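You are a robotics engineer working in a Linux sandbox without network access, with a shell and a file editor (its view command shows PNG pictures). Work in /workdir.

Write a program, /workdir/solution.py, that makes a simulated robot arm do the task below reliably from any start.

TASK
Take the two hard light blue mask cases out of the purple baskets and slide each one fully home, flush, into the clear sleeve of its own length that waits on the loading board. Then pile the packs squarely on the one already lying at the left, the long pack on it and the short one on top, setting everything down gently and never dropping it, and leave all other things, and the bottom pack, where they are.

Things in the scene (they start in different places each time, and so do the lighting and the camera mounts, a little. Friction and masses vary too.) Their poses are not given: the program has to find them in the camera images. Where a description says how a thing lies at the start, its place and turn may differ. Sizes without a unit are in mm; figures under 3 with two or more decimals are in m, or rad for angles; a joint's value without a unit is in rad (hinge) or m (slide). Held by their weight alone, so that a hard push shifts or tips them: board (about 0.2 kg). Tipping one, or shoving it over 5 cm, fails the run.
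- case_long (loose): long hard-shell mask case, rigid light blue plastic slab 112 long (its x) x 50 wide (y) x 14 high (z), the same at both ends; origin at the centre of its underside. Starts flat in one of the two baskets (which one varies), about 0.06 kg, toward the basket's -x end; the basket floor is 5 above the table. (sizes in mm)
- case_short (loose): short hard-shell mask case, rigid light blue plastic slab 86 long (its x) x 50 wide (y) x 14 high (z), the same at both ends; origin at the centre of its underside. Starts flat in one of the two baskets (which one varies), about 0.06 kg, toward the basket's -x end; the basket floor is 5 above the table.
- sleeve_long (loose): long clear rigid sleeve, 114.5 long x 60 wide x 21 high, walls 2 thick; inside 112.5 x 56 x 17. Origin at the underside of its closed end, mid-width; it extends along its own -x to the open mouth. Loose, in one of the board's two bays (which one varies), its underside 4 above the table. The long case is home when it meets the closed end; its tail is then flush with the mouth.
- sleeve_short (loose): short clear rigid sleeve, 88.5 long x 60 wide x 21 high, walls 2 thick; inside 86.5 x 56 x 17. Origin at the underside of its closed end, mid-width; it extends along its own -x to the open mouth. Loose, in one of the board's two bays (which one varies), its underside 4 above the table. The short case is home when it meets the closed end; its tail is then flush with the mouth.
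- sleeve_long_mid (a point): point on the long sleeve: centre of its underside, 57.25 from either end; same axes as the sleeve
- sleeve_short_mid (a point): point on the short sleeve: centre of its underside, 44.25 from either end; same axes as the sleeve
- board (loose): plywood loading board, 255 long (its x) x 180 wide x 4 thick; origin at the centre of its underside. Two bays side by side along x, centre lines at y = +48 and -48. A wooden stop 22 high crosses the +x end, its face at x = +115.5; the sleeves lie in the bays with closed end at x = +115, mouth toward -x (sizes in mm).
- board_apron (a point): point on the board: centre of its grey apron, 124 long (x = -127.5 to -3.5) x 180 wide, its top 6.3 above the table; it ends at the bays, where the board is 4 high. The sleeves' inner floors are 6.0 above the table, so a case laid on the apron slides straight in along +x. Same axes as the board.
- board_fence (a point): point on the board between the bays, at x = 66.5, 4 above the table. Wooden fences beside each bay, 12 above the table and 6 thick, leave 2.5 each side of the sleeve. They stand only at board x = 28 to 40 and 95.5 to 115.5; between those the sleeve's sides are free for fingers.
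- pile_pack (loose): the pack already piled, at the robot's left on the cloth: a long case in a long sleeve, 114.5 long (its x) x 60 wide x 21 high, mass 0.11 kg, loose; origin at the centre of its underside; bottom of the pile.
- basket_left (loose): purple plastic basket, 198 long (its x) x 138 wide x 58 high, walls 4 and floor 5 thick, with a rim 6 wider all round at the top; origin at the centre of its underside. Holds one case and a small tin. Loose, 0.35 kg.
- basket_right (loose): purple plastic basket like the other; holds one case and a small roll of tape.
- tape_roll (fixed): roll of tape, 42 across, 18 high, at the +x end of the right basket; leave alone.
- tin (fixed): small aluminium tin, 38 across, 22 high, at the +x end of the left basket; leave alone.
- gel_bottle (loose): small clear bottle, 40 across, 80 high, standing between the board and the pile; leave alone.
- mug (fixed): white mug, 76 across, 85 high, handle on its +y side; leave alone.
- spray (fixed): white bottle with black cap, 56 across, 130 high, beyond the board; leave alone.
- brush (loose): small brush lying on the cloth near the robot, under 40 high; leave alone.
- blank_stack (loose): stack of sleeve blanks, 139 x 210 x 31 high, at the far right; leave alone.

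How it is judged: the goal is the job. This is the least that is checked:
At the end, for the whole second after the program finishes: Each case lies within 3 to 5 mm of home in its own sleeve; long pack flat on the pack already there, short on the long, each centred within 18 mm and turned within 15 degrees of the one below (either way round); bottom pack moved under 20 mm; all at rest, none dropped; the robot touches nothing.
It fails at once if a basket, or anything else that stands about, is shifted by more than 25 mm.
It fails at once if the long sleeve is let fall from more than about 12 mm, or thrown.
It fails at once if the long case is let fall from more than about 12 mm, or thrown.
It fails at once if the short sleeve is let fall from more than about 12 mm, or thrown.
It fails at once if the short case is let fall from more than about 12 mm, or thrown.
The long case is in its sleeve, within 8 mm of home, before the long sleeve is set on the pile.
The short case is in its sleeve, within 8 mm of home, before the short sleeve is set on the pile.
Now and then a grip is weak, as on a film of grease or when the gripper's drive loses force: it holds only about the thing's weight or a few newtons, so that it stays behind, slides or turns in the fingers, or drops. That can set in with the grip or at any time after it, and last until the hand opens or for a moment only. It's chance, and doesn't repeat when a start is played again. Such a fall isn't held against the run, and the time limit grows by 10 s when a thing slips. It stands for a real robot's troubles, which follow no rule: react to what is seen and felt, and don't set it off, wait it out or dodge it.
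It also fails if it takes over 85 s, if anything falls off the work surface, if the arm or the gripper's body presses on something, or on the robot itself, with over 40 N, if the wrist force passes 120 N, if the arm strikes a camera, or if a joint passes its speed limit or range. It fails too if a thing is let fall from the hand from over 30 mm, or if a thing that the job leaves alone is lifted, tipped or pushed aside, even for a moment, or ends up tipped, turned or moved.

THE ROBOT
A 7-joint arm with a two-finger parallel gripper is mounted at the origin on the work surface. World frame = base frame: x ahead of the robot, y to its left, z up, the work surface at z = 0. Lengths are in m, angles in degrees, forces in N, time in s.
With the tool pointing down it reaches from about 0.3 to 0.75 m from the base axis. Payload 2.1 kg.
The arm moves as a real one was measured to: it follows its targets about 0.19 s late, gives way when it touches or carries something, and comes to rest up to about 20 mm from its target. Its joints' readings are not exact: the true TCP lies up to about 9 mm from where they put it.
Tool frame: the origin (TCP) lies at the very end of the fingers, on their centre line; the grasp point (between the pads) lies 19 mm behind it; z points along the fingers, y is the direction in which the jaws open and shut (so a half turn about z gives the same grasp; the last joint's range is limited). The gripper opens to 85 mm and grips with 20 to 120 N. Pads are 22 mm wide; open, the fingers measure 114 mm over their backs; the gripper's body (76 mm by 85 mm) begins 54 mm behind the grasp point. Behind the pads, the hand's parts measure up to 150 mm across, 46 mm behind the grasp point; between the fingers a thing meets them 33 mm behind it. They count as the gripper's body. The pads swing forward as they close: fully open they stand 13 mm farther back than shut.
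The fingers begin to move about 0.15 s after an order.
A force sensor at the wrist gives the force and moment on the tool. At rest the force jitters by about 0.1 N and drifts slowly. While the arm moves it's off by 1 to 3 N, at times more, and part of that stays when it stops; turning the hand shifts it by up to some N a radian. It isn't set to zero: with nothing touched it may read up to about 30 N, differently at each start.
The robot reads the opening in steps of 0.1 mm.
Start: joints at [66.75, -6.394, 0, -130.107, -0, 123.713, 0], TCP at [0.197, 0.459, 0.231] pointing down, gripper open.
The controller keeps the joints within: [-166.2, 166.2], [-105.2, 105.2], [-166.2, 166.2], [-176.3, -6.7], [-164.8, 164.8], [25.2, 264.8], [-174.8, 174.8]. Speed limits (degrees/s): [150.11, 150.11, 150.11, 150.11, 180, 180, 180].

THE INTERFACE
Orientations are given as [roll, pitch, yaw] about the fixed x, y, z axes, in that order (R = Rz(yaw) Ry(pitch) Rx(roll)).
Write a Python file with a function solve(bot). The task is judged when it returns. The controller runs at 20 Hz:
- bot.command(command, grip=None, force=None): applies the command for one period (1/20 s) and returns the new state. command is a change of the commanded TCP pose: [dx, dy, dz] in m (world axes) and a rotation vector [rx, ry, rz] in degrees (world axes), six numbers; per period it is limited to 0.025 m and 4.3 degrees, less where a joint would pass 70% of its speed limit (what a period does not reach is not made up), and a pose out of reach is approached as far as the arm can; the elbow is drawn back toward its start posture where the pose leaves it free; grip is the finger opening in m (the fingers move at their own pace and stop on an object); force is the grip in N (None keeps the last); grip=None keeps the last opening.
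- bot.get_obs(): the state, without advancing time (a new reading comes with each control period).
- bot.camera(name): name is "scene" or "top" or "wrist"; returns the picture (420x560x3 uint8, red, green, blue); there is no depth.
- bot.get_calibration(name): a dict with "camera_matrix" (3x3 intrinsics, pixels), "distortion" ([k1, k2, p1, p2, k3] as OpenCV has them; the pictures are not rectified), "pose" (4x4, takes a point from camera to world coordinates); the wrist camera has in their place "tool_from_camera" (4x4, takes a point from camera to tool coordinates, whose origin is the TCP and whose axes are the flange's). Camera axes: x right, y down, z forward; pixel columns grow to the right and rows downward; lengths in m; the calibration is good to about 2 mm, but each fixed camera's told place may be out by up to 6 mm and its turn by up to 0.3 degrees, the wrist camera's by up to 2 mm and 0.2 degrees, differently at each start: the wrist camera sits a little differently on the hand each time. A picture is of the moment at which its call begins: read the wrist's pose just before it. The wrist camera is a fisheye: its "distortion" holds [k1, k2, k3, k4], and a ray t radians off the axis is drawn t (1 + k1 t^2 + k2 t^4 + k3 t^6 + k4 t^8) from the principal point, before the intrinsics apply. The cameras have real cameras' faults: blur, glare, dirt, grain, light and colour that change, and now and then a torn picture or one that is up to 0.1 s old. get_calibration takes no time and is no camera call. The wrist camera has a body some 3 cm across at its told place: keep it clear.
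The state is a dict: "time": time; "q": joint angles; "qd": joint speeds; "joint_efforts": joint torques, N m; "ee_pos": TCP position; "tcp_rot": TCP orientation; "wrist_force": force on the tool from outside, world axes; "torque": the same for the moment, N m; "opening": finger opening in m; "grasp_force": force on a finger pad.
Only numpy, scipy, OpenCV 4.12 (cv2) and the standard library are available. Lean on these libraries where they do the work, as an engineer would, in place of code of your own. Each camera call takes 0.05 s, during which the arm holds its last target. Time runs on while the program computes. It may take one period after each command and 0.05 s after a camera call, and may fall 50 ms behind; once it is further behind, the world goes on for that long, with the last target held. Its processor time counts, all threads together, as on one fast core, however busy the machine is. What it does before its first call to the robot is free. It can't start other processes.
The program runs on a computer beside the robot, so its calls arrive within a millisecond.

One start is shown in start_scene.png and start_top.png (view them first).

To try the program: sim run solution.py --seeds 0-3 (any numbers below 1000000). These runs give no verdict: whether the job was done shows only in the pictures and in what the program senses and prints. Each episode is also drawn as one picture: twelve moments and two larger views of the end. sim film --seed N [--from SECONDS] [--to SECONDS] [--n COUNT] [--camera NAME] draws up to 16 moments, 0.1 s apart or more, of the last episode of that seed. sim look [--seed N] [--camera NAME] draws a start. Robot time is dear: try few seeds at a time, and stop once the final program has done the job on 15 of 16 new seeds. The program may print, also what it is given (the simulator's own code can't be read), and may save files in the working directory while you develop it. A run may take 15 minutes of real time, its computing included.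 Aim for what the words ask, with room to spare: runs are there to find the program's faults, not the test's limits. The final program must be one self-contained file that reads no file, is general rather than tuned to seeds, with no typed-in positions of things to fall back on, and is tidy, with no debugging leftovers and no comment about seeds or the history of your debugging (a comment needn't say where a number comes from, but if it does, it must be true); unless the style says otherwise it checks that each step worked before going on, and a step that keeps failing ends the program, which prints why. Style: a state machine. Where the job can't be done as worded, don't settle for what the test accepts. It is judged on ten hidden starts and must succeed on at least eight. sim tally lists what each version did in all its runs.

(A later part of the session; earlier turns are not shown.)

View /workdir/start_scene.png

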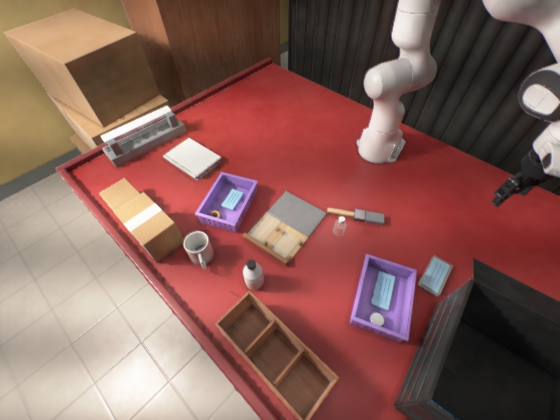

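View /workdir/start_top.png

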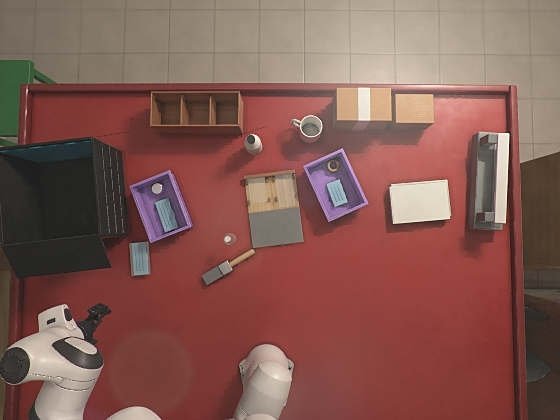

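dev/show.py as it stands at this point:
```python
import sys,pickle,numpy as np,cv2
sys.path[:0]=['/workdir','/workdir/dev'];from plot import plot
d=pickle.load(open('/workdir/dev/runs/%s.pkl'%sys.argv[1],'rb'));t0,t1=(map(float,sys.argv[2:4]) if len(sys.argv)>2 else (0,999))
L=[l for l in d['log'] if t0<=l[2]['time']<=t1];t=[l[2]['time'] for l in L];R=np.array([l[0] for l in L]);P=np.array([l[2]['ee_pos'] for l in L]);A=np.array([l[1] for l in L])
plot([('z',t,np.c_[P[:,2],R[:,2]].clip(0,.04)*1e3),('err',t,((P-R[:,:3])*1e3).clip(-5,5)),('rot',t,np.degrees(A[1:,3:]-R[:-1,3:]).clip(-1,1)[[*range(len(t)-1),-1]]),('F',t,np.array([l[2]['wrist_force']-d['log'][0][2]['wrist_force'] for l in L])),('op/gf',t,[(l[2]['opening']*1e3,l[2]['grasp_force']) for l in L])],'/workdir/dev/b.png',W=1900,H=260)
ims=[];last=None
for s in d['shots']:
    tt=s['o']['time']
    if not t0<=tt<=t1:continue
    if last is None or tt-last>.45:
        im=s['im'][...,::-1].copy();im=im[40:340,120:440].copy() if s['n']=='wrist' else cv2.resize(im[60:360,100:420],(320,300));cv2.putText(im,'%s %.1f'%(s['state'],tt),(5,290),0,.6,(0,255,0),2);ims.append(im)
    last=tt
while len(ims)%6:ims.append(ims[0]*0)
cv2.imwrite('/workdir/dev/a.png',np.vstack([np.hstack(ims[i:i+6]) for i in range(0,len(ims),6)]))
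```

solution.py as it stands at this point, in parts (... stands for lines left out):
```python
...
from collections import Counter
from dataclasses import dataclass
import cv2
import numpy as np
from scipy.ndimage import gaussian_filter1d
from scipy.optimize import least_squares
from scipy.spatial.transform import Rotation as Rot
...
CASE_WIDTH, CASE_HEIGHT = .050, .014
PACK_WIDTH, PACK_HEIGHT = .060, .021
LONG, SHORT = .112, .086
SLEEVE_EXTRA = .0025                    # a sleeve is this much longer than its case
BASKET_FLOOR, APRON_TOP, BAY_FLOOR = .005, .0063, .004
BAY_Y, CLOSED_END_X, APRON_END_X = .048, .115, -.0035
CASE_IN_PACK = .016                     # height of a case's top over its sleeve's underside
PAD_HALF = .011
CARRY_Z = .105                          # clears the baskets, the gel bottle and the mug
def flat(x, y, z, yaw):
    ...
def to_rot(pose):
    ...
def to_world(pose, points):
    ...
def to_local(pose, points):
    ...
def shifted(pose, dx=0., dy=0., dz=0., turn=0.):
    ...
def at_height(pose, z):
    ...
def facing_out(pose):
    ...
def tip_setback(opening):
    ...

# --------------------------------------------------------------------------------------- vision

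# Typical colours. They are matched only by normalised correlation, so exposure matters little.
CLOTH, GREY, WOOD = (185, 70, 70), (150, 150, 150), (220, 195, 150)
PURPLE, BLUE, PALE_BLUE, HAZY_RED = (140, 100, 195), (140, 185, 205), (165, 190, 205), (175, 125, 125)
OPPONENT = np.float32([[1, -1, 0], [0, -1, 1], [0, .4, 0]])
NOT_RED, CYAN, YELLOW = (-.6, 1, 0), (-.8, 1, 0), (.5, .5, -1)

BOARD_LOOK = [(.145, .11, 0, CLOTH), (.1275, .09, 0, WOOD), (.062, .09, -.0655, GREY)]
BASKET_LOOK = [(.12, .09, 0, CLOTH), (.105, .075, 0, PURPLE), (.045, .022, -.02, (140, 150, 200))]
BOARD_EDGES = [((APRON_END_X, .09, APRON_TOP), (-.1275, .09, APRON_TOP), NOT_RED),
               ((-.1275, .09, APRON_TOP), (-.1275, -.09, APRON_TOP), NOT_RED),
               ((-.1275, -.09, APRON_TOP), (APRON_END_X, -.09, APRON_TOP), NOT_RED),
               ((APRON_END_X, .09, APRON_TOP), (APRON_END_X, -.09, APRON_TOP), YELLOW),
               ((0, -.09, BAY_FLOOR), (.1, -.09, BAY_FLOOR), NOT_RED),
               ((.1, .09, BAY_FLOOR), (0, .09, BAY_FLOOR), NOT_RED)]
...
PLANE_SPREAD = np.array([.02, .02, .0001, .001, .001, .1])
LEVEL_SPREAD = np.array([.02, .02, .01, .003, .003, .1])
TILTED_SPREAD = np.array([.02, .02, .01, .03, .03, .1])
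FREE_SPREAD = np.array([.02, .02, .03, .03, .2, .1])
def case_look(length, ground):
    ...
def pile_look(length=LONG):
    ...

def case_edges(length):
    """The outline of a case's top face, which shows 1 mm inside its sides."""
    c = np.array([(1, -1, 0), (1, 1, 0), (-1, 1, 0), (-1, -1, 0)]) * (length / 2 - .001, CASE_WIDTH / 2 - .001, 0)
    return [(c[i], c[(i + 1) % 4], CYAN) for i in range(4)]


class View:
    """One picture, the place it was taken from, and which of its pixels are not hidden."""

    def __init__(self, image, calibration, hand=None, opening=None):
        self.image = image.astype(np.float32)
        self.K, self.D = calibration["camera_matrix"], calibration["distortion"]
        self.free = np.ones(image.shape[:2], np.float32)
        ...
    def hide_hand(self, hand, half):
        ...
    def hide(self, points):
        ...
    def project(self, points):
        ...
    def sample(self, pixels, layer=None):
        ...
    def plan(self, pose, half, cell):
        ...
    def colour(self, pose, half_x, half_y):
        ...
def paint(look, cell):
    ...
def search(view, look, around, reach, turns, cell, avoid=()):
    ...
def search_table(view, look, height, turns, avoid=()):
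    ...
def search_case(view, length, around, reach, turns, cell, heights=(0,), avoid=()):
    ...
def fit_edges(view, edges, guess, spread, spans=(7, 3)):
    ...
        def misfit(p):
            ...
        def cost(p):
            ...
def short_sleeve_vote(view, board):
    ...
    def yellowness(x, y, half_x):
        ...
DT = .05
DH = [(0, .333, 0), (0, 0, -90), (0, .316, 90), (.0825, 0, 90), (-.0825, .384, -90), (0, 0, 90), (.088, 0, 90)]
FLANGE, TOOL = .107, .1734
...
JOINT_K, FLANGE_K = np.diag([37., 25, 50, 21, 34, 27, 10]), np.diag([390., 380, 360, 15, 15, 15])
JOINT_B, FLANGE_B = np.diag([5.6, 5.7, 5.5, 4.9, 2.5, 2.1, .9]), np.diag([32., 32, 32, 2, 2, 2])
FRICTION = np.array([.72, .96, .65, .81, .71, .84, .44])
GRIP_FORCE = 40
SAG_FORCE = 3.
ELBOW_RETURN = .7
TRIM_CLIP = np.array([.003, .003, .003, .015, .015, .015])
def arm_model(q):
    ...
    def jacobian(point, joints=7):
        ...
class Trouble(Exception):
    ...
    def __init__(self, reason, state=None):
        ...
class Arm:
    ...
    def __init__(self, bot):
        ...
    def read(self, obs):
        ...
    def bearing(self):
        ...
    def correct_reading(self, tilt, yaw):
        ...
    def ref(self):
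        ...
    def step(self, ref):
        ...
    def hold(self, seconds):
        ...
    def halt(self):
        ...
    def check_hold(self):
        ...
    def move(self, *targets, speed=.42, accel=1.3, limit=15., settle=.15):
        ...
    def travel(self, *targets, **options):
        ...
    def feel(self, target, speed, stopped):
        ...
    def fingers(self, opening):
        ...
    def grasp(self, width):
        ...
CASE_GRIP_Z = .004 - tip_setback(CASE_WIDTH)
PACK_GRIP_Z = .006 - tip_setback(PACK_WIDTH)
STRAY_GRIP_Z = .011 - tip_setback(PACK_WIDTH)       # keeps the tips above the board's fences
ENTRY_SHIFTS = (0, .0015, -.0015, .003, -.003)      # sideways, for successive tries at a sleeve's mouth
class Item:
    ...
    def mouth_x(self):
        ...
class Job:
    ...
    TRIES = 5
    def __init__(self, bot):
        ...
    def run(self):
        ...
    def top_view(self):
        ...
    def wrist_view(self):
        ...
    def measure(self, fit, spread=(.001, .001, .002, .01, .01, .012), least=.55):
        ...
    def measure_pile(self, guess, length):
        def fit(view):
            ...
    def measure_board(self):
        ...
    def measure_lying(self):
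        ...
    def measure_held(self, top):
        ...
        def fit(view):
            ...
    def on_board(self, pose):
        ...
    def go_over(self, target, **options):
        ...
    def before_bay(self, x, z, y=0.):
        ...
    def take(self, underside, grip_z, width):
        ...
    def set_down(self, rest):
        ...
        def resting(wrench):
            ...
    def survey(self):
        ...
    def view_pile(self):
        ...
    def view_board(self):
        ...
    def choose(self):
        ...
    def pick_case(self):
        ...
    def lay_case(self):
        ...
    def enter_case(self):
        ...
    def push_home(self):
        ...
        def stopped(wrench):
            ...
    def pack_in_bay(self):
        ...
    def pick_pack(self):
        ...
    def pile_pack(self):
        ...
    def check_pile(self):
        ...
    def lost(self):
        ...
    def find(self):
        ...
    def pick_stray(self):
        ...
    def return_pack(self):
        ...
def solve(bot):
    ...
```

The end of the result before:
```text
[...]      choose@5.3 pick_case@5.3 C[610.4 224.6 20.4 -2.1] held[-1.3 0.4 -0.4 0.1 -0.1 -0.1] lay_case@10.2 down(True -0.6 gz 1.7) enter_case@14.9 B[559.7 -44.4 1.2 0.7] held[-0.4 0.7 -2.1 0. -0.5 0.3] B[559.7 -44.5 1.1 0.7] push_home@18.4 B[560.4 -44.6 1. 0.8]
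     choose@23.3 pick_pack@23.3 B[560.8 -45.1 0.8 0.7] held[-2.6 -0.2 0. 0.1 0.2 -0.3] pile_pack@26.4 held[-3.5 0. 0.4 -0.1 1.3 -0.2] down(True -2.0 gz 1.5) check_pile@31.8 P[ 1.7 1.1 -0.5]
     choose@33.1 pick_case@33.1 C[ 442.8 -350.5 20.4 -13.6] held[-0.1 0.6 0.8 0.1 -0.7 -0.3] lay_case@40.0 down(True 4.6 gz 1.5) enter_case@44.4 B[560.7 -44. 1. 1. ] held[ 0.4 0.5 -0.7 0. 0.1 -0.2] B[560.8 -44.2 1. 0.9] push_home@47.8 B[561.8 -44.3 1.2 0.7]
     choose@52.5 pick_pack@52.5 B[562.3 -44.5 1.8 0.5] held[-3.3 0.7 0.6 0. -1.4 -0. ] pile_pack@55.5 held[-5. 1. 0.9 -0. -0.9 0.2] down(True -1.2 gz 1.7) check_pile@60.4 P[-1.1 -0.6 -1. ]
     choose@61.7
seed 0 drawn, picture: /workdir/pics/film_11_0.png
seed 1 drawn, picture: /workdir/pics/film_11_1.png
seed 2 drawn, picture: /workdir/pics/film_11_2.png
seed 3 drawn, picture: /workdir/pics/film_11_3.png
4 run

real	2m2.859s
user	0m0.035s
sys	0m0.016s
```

```bash
cd /workdir; cat > dev/an4.py <<'E'
import pickle,sys,numpy as np
sys.path[:0]=['/workdir','/workdir/dev']
from solution import *
rows=[]
for tag in sys.argv[1:]:
  d=pickle.load(open('dev/runs/%s.pkl'%tag,'rb'));out=[];S=d['shots'];seen=set()
  for i,s in enumerate(S):
    key=(s['state'],s['item']['name'],s['o']['opening']<.065)
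    if s['state'] in('pick_pack','pile_pack') and key not in seen:
      seen.add(key);v=View(s['im'],d['cal']['wrist'],s['hand'],s['o']['opening']);L=s['item']['length']
      c=shifted(s['hand'],-L/2+.01,0,.014) if key[2] else shifted(s['board'],.115-L-.0025+.011,s['item']['bay_y'],.02)
      pl=v.plan(c,.04,.00025)[:320,:320,::-1].astype(np.uint8).copy();cv2.line(pl,(120,0),(120,25),(0,255,0));out.append(pl)
  rows.append(np.hstack((out+[out[0]*0]*6)[:6]))
cv2.imwrite('dev/a.png',np.vstack(rows))
E
python3 dev/an4.py 6878 1818 6112 6409; python3 dev/show.py 6409 33 48; cp dev/b.png dev/c.png; python3 dev/an4.py 6878 1818 6112 6409
```

View /workdir/dev/a.png

View /workdir/dev/c.png

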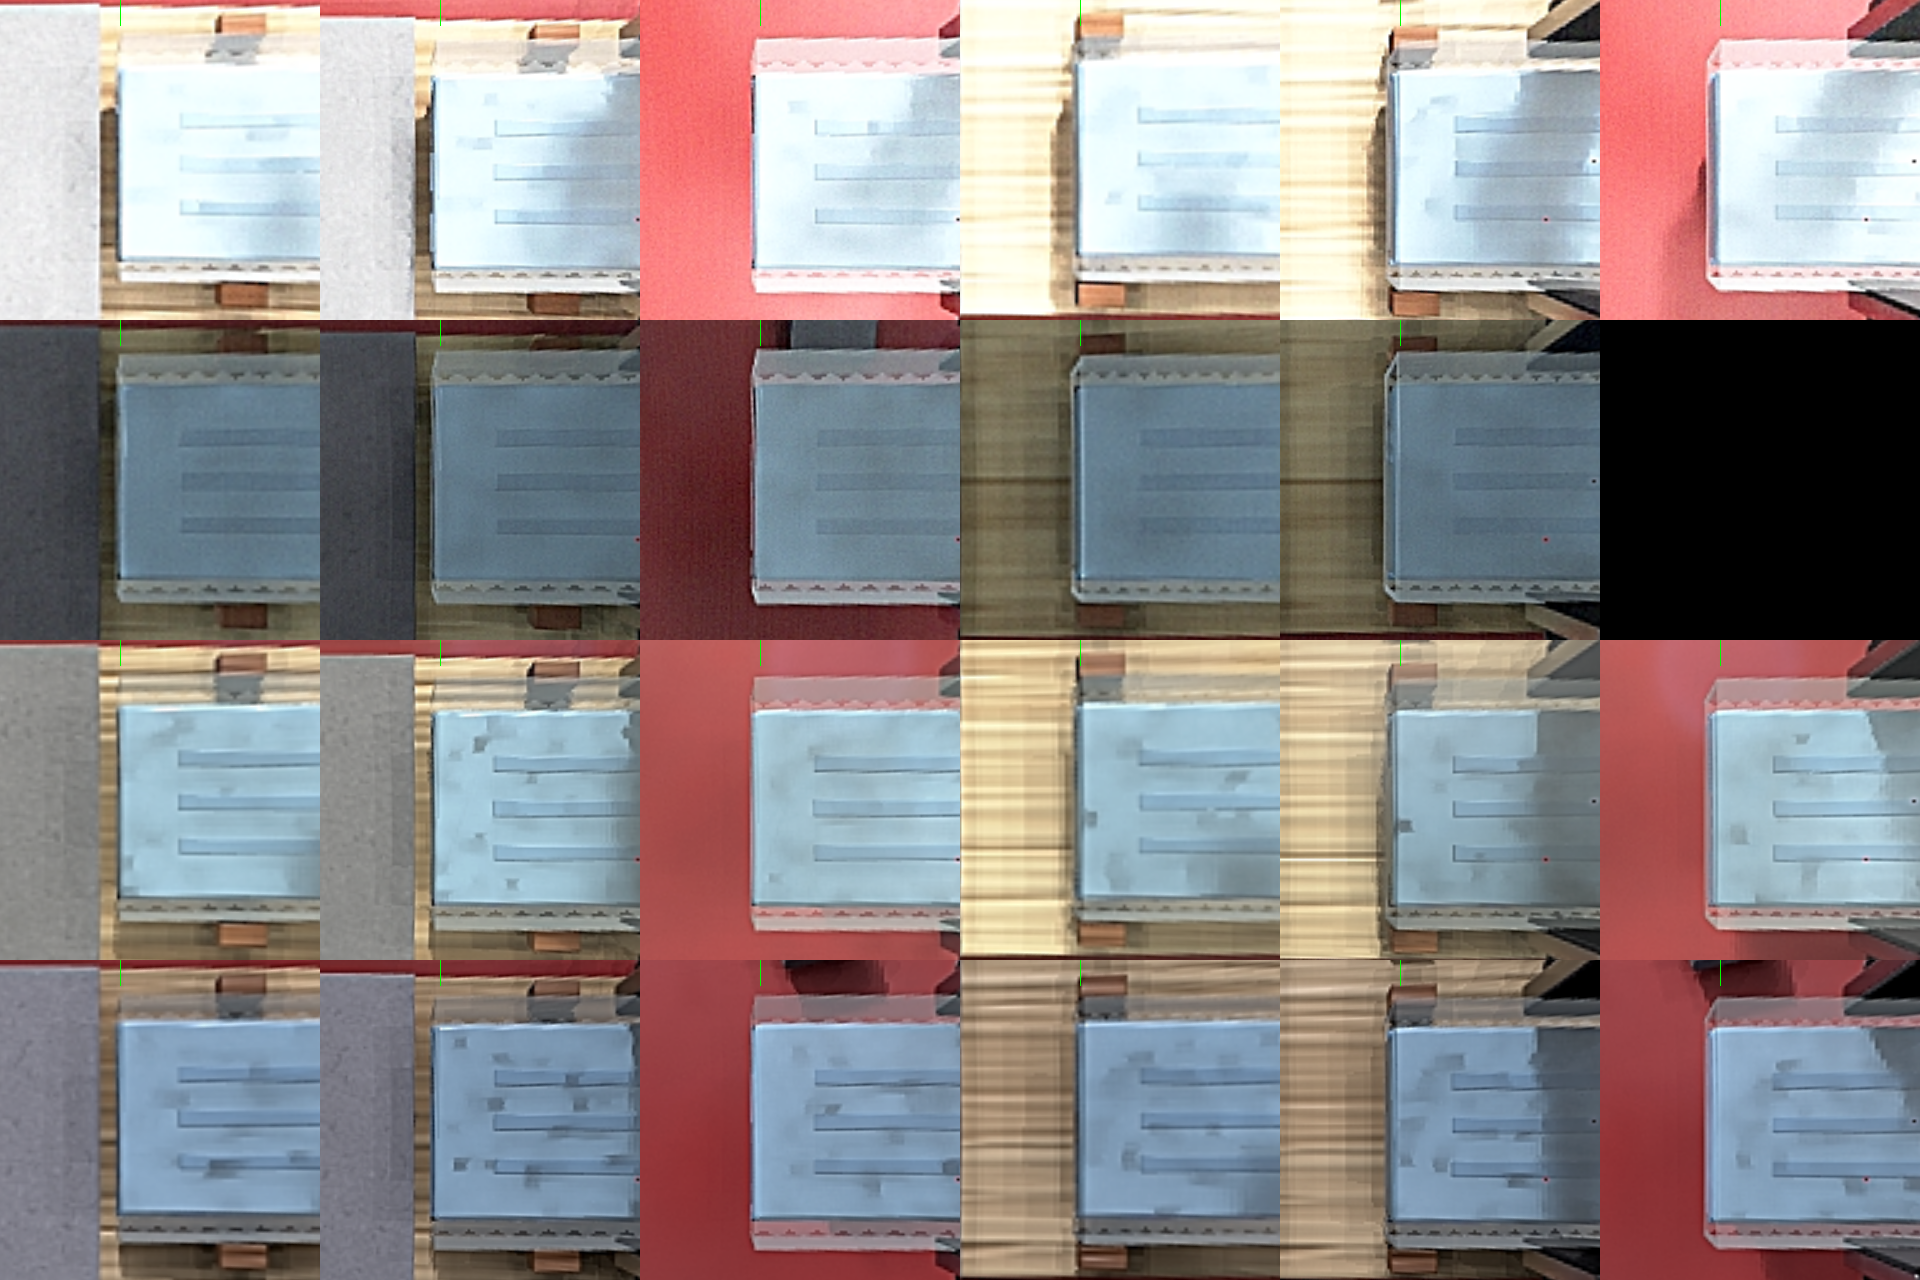

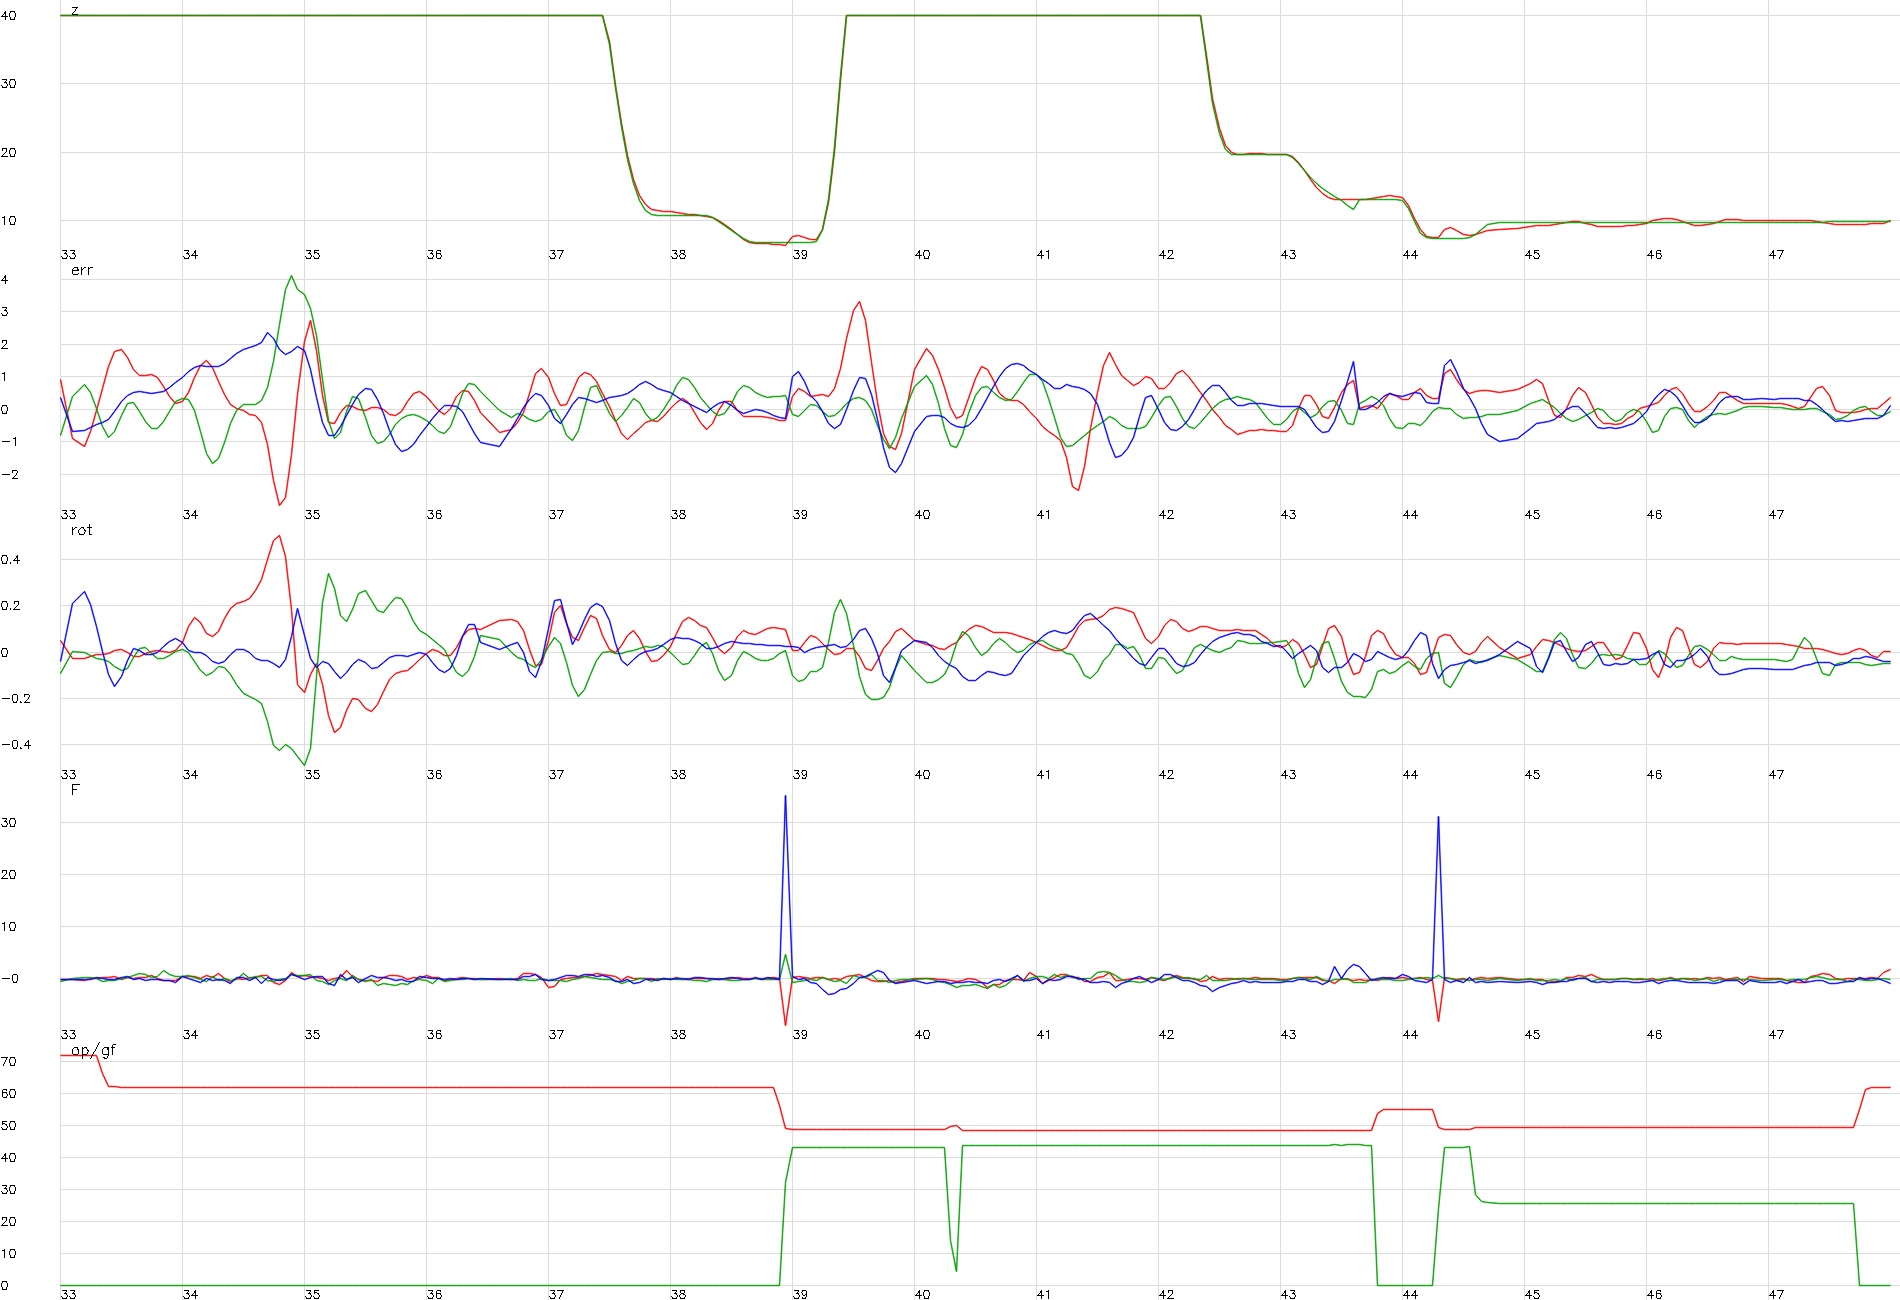

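```bash
cd /workdir; python3 - <<'E'
s=open('solution.py').read()
def rep(a,b,n=1):
    global s
    assert s.count(a)==n,(a,s.count(a))
    s=s.replace(a,b)
rep("NOT_RED, CYAN, YELLOW = (-.6, 1, 0), (-.8, 1, 0), (.5, .5, -1)","NOT_RED, CYAN, YELLOW, BLUER = (-.6, 1, 0), (-.8, 1, 0), (.5, .5, -1), (-1, 0, 1)")
rep("class View:",'''def rear_edges(length, tail_colour):
    """The sides and the tail of a case seen from just behind, where the tail's foot is its outline."""
    _, left, _, right = case_edges(length)
    return [left, right, ((-length / 2, .024, -CASE_HEIGHT), (-length / 2, -.024, -CASE_HEIGHT), tail_colour)]


class View:''')
open('solution.py','w').write(s)
E
cat > dev/an5.py <<'E'
import pickle,sys,numpy as np
sys.path[:0]=['/workdir','/workdir/dev']
from solution import *
np.set_printoptions(precision=1,suppress=True,linewidth=200);U=np.array([1e3]*3+[57.3]*3)
for tag in sys.argv[1:]:
  d=pickle.load(open('dev/runs/%s.pkl'%tag,'rb'));S=d['shots'];seen={}
  for i,s in enumerate(S):
    key=(s['state'],s['item']['name'],s['o']['opening']<.065)
    if s['state'] in('pick_pack','pile_pack') and seen.get(key,0)<1:
      seen[key]=seen.get(key,0)+1;v=View(s['im'],d['cal']['wrist'],s['hand'],s['o']['opening']);L=s['item']['length']
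      g=shifted(s['hand'],-.002,0,.014) if key[2] else shifted(s['board'],.113-L/2,s['item']['bay_y'],.02)
      r=[]
      for sp in (PLANE_SPREAD,FREE_SPREAD):
        p,sh=fit_edges(v,rear_edges(L,BLUER),g,sp,(9,4,3));r+=[np.r_[to_local(g,p[:3]),(p-g)[3:]]*U,round(sh,2)]
      print(tag,key,*r)
E
python3 dev/an5.py 6878 1818 6112 6409
```

```text
6878 ('pick_pack', 'long', False) [ 0.2  1.6 -0.  -0.  -0.  -0. ] 0.63 [-1.6  2.7 27.4 -0.  -1.5 -0.2] 0.86
6878 ('pick_pack', 'long', True) [ 0.4  3.4  0.  -0.   0.  -0.5] 0.66 [ 0.5  2.1  4.5 -0.1  2.9  0.1] 0.73
6878 ('pile_pack', 'long', True) [ 0.7  2.3  0.   0.   0.  -0.2] 0.68 [-0.4  0.2 21.1 -0.   1.6 -0.2] 1.0
6878 ('pick_pack', 'short', False) [ 1.1 -1.2  0.  -0.   0.  -0.3] 0.54 [ -5.5   1.9  31.7   0.  -11.2  -1.4] 0.82
6878 ('pick_pack', 'short', True) [ 2.6  1.2  0.  -0.   0.  -0.4] 0.75 [ 2.7  1.2  1.   0.1  2.6 -0.2] 0.9
6878 ('pile_pack', 'short', True) [ 0.8  1.   0.   0.   0.  -0.5] 0.62 [-1.7 -0.4 17.4  0.   3.3 -0.3] 0.8
1818 ('pick_pack', 'long', False) [ 0.7  0.3 -0.   0.  -0.   0.3] 0.96 [-1.8  1.7 38.9 -0.  -0.4  0. ] 1.0
1818 ('pick_pack', 'long', True) [ 1.   0.7  0.  -0.   0.   0. ] 0.73 [ 0.8  0.2  0.4 -0.1 -0.6 -0.6] 0.69
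1818 ('pile_pack', 'long', True) [ 1.3  0.2  0.  -0.   0.  -0.4] 0.62 [ 1.5  0.3  2.7 -0.   3.  -0.1] 0.73
1818 ('pick_pack', 'short', False) [ 1.  -7.5 -0.   0.   0.  -0.2] 0.63 [-4.2  1.8 38.1  0.  -0.4  0. ] 1.0
1818 ('pick_pack', 'short', True) [ 0.1 -0.6  0.  -0.   0.  -0.8] 0.81 [-1.  -0.1  3.6 -0.  -3.6  0.3] 0.84
6112 ('pick_pack', 'long', False) [ 0.7 -0.  -0.  -0.  -0.   0.1] 0.98 [-0.4  3.6 19.2 -0.1  0.3 -0. ] 1.0
6112 ('pick_pack', 'long', True) [ 0.8  1.5  0.  -0.   0.  -0.1] 0.96 [ 0.7  1.5  0.4  0.  -0.2 -0. ] 0.96
6112 ('pile_pack', 'long', True) [ 0.6  1.5  0.  -0.   0.  -0.1] 0.85 [ 0.8  1.7  1.1 -0.1  1.8 -0.4] 1.0
6112 ('pick_pack', 'short', False) [ 1.2 -0.4  0.  -0.  -0.  -0.3] 1.0 [-1.7  3.4 20.7  0.  -0.7 -0.1] 0.97
6112 ('pick_pack', 'short', True) [ 2.4  1.4  0.   0.   0.  -0.4] 0.85 [ 2.6  1.3 -0.1  0.1  1.5 -0.7] 0.85
6112 ('pile_pack', 'short', True) [ 0.5  1.4  0.  -0.   0.  -0.2] 0.85 [ 0.   2.   2.6 -0.  -0.8  0.1] 1.0
6409 ('pick_pack', 'long', False) [ 0.4 -1.2  0.  -0.  -0.  -0.1] 1.0 [-1.2  3.5 23.9  0.  -1.1 -0.1] 1.0
6409 ('pick_pack', 'long', True) [ 0.4  0.   0.  -0.   0.   0. ] 0.96 [ 0.   0.1  1.4 -0.  -1.5  0.2] 0.96
6409 ('pile_pack', 'long', True) [ 0.5 -0.1  0.  -0.   0.  -0.1] 0.92 [ 0.6  0.1  1.1 -0.1  0.8 -0. ] 0.92
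6409 ('pick_pack', 'short', False) [ 1.4 -0.7  0.  -0.  -0.  -0. ] 1.0 [-1.9  3.7 24.  -0.   0.1 -0. ] 1.0
6409 ('pick_pack', 'short', True) [ 1.8  0.5  0.  -0.  -0.  -0.3] 0.79 [ 1.6  0.7  0.6  0.  -0.9  0. ] 0.79
6409 ('pile_pack', 'short', True) [ 0.3  0.6  0.  -0.   0.  -0.2] 1.0 [ 0.1  0.8  1.1 -0.  -0.4 -0.1] 1.0
```

```bash
cd /workdir; cat > dev/an6.py <<'E'
import pickle,sys,numpy as np
sys.path[:0]=['/workdir','/workdir/dev']
import solution
from solution import *
np.set_printoptions(precision=1,suppress=True,linewidth=200);U=np.array([1e3]*3+[57.3]*3)
for tag in sys.argv[1:]:
  d=pickle.load(open('dev/runs/%s.pkl'%tag,'rb'));S=d['shots'];seen={};bz=S[-1]['board'][2]
  for i,s in enumerate(S):
    key=(s['state'],s['item']['name'])
    if s['state'] in('view_pile','pick_case','pick_pack') and seen.get(key,0)<1:
      seen[key]=1;v=View(s['im'],d['cal']['wrist'],s['hand'],s['o']['opening']);L=s['item']['length']
      g={'view_pile':at_height(s['pile'],.016),'pick_case':s['item']['pose'],'pick_pack':shifted(s['board'],.113-L/2,s['item']['bay_y'],.02)}[s['state']]
      p,sc=search_case(v,L,g,.025,range(-9,10,3),.002,(-.015,0,.015))
      a,sa=search_case(v,L,p,.004,(-1.5,0,1.5),.001,np.arange(-.016,.017,.004))
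      b,sb=fit_edges(v,case_edges(L),p,FREE_SPREAD,(4,2,2))
      im=v.image;f=np.clip(im[...,1]+im[...,2]-2*im[...,0],0,None);w=View(s['im'],d['cal']['wrist'],s['hand'],s['o']['opening'])
      f=np.clip(im[...,1]-im[...,0],-25,None);w.image=np.dstack([f*0,f,f*0])
      c,s3=fit_edges(w,case_edges(L),p,FREE_SPREAD,(7,4,3))
      print(tag,key,'coarse %.0f %.2f | tmpl %.1f %.2f | edge %.1f p%.1f %.2f | clip %.1f p%.1f %.2f'%((p-g)[2]*1e3,sc,(a-g)[2]*1e3,sa,(b-g)[2]*1e3,b[4]*57,sb,(c-g)[2]*1e3,c[4]*57,s3))
E
python3 dev/an6.py 6878 1818 6112 6409
```

```text
6878 ('view_pile', 'long') coarse 15 0.85 | tmpl 19.0 0.86 | edge 29.6 p13.6 0.56 | clip 27.6 p19.0 0.77
6878 ('pick_case', 'long') coarse 0 0.83 | tmpl -4.0 0.85 | edge 3.4 p3.9 1.00 | clip -1.4 p-1.1 0.87
6878 ('pick_pack', 'long') coarse 0 0.63 | tmpl -4.0 0.63 | edge 9.3 p-10.7 0.62 | clip 2.8 p-5.4 0.76
6878 ('pick_case', 'short') coarse 0 0.86 | tmpl -4.0 0.87 | edge 5.1 p2.8 1.00 | clip 4.9 p2.5 0.96
6878 ('pick_pack', 'short') coarse 0 0.66 | tmpl -4.0 0.65 | edge 6.6 p3.2 0.90 | clip -0.8 p-4.8 0.96
1818 ('view_pile', 'long') coarse 15 0.88 | tmpl 15.0 0.88 | edge 23.5 p6.0 0.45 | clip 40.1 p20.3 0.79
1818 ('pick_case', 'long') coarse 0 0.84 | tmpl -4.0 0.85 | edge 2.7 p3.9 1.00 | clip 2.5 p3.9 1.00
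1818 ('pick_pack', 'long') coarse 0 0.76 | tmpl 0.0 0.77 | edge 10.2 p12.4 0.56 | clip 2.1 p-0.4 1.00
1818 ('pick_case', 'short') coarse 0 0.87 | tmpl -4.0 0.89 | edge 3.1 p2.0 1.00 | clip 3.9 p2.2 1.00
1818 ('pick_pack', 'short') coarse 0 0.78 | tmpl 0.0 0.79 | edge 3.2 p2.3 0.94 | clip 2.9 p0.7 1.00
6112 ('view_pile', 'long') coarse 0 0.90 | tmpl 4.0 0.91 | edge 3.1 p1.5 1.00 | clip 2.8 p2.1 1.00
6112 ('pick_case', 'long') coarse 0 0.75 | tmpl -4.0 0.77 | edge 1.8 p1.9 1.00 | clip 2.1 p1.8 0.97
6112 ('pick_pack', 'long') coarse 0 0.80 | tmpl -4.0 0.82 | edge -0.1 p-0.5 0.98 | clip 1.3 p-0.1 0.96
6112 ('pick_case', 'short') coarse 0 0.86 | tmpl -4.0 0.87 | edge 3.1 p1.6 1.00 | clip 3.7 p1.9 1.00
6112 ('pick_pack', 'short') coarse 0 0.80 | tmpl 0.0 0.81 | edge 1.1 p-0.1 1.00 | clip 2.5 p-0.1 1.00
6409 ('view_pile', 'long') coarse 0 0.88 | tmpl 8.0 0.89 | edge 8.5 p-7.2 1.00 | clip 3.9 p3.1 1.00
6409 ('pick_case', 'long') coarse 0 0.80 | tmpl 0.0 0.80 | edge 2.0 p1.8 1.00 | clip 2.2 p1.9 1.00
6409 ('pick_pack', 'long') coarse 0 0.78 | tmpl 0.0 0.79 | edge 0.9 p-1.6 1.00 | clip 2.0 p-1.4 1.00
6409 ('pick_case', 'short') coarse 0 0.77 | tmpl -4.0 0.77 | edge 1.7 p1.1 1.00 | clip 2.3 p1.4 1.00
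6409 ('pick_pack', 'short') coarse 0 0.82 | tmpl 0.0 0.83 | edge 1.9 p-0.9 1.00 | clip 3.1 p-1.0 1.00
```

```bash
cd /workdir; cat > dev/an6.py <<'E'
import pickle,sys,numpy as np
sys.path[:0]=['/workdir','/workdir/dev']
from solution import *
np.set_printoptions(precision=2,suppress=True,linewidth=200);U=np.array([1e3]*3+[57.3]*3)
for tag in sys.argv[1:]:
  d=pickle.load(open('dev/runs/%s.pkl'%tag,'rb'));S=d['shots']
  s=[s for s in S if s['state']=='view_pile'][0];v=View(s['im'],d['cal']['wrist'],s['hand'],s['o']['opening']);L=LONG
  p,sc=search(v,pile_look(),at_height(s['pile'],.016),.025,range(-9,10,3),.002)
  for hz in ((175,125,125),(175,145,150),(170,165,175)):
    look=[(L/2+.016,.044,0,CLOTH),(L/2+.002,.031,0,hz),(L/2-.001,.024,0,PALE_BLUE)]
    print(tag,hz,np.array([search(v,look,shifted(p,dz=z),.006,(-1.5,0,1.5),.0015)[1] for z in (-.01,-.005,0,.005,.01,.015,.02,.03)]))
E
python3 dev/an6.py 6878 1818 6112 6409
```

```text
6878 (175, 125, 125) [0.86 0.89 0.91 0.93 0.93 0.92 0.9  0.85]
6878 (175, 145, 150) [0.88 0.91 0.94 0.95 0.94 0.92 0.89 0.84]
6878 (170, 165, 175) [0.9  0.93 0.95 0.95 0.93 0.9  0.87 0.8 ]
1818 (175, 125, 125) [0.88 0.91 0.94 0.95 0.95 0.94 0.92 0.87]
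1818 (175, 145, 150) [0.9  0.93 0.95 0.96 0.95 0.94 0.91 0.85]
1818 (170, 165, 175) [0.91 0.94 0.95 0.96 0.94 0.91 0.88 0.82]
6112 (175, 125, 125) [0.93 0.95 0.96 0.96 0.95 0.93 0.91 0.87]
6112 (175, 145, 150) [0.94 0.95 0.96 0.96 0.94 0.92 0.9  0.85]
6112 (170, 165, 175) [0.94 0.95 0.94 0.94 0.91 0.89 0.87 0.82]
6409 (175, 125, 125) [0.91 0.93 0.94 0.95 0.94 0.93 0.91 0.87]
6409 (175, 145, 150) [0.92 0.94 0.95 0.95 0.93 0.91 0.89 0.85]
6409 (170, 165, 175) [0.92 0.93 0.94 0.93 0.91 0.89 0.86 0.81]
```

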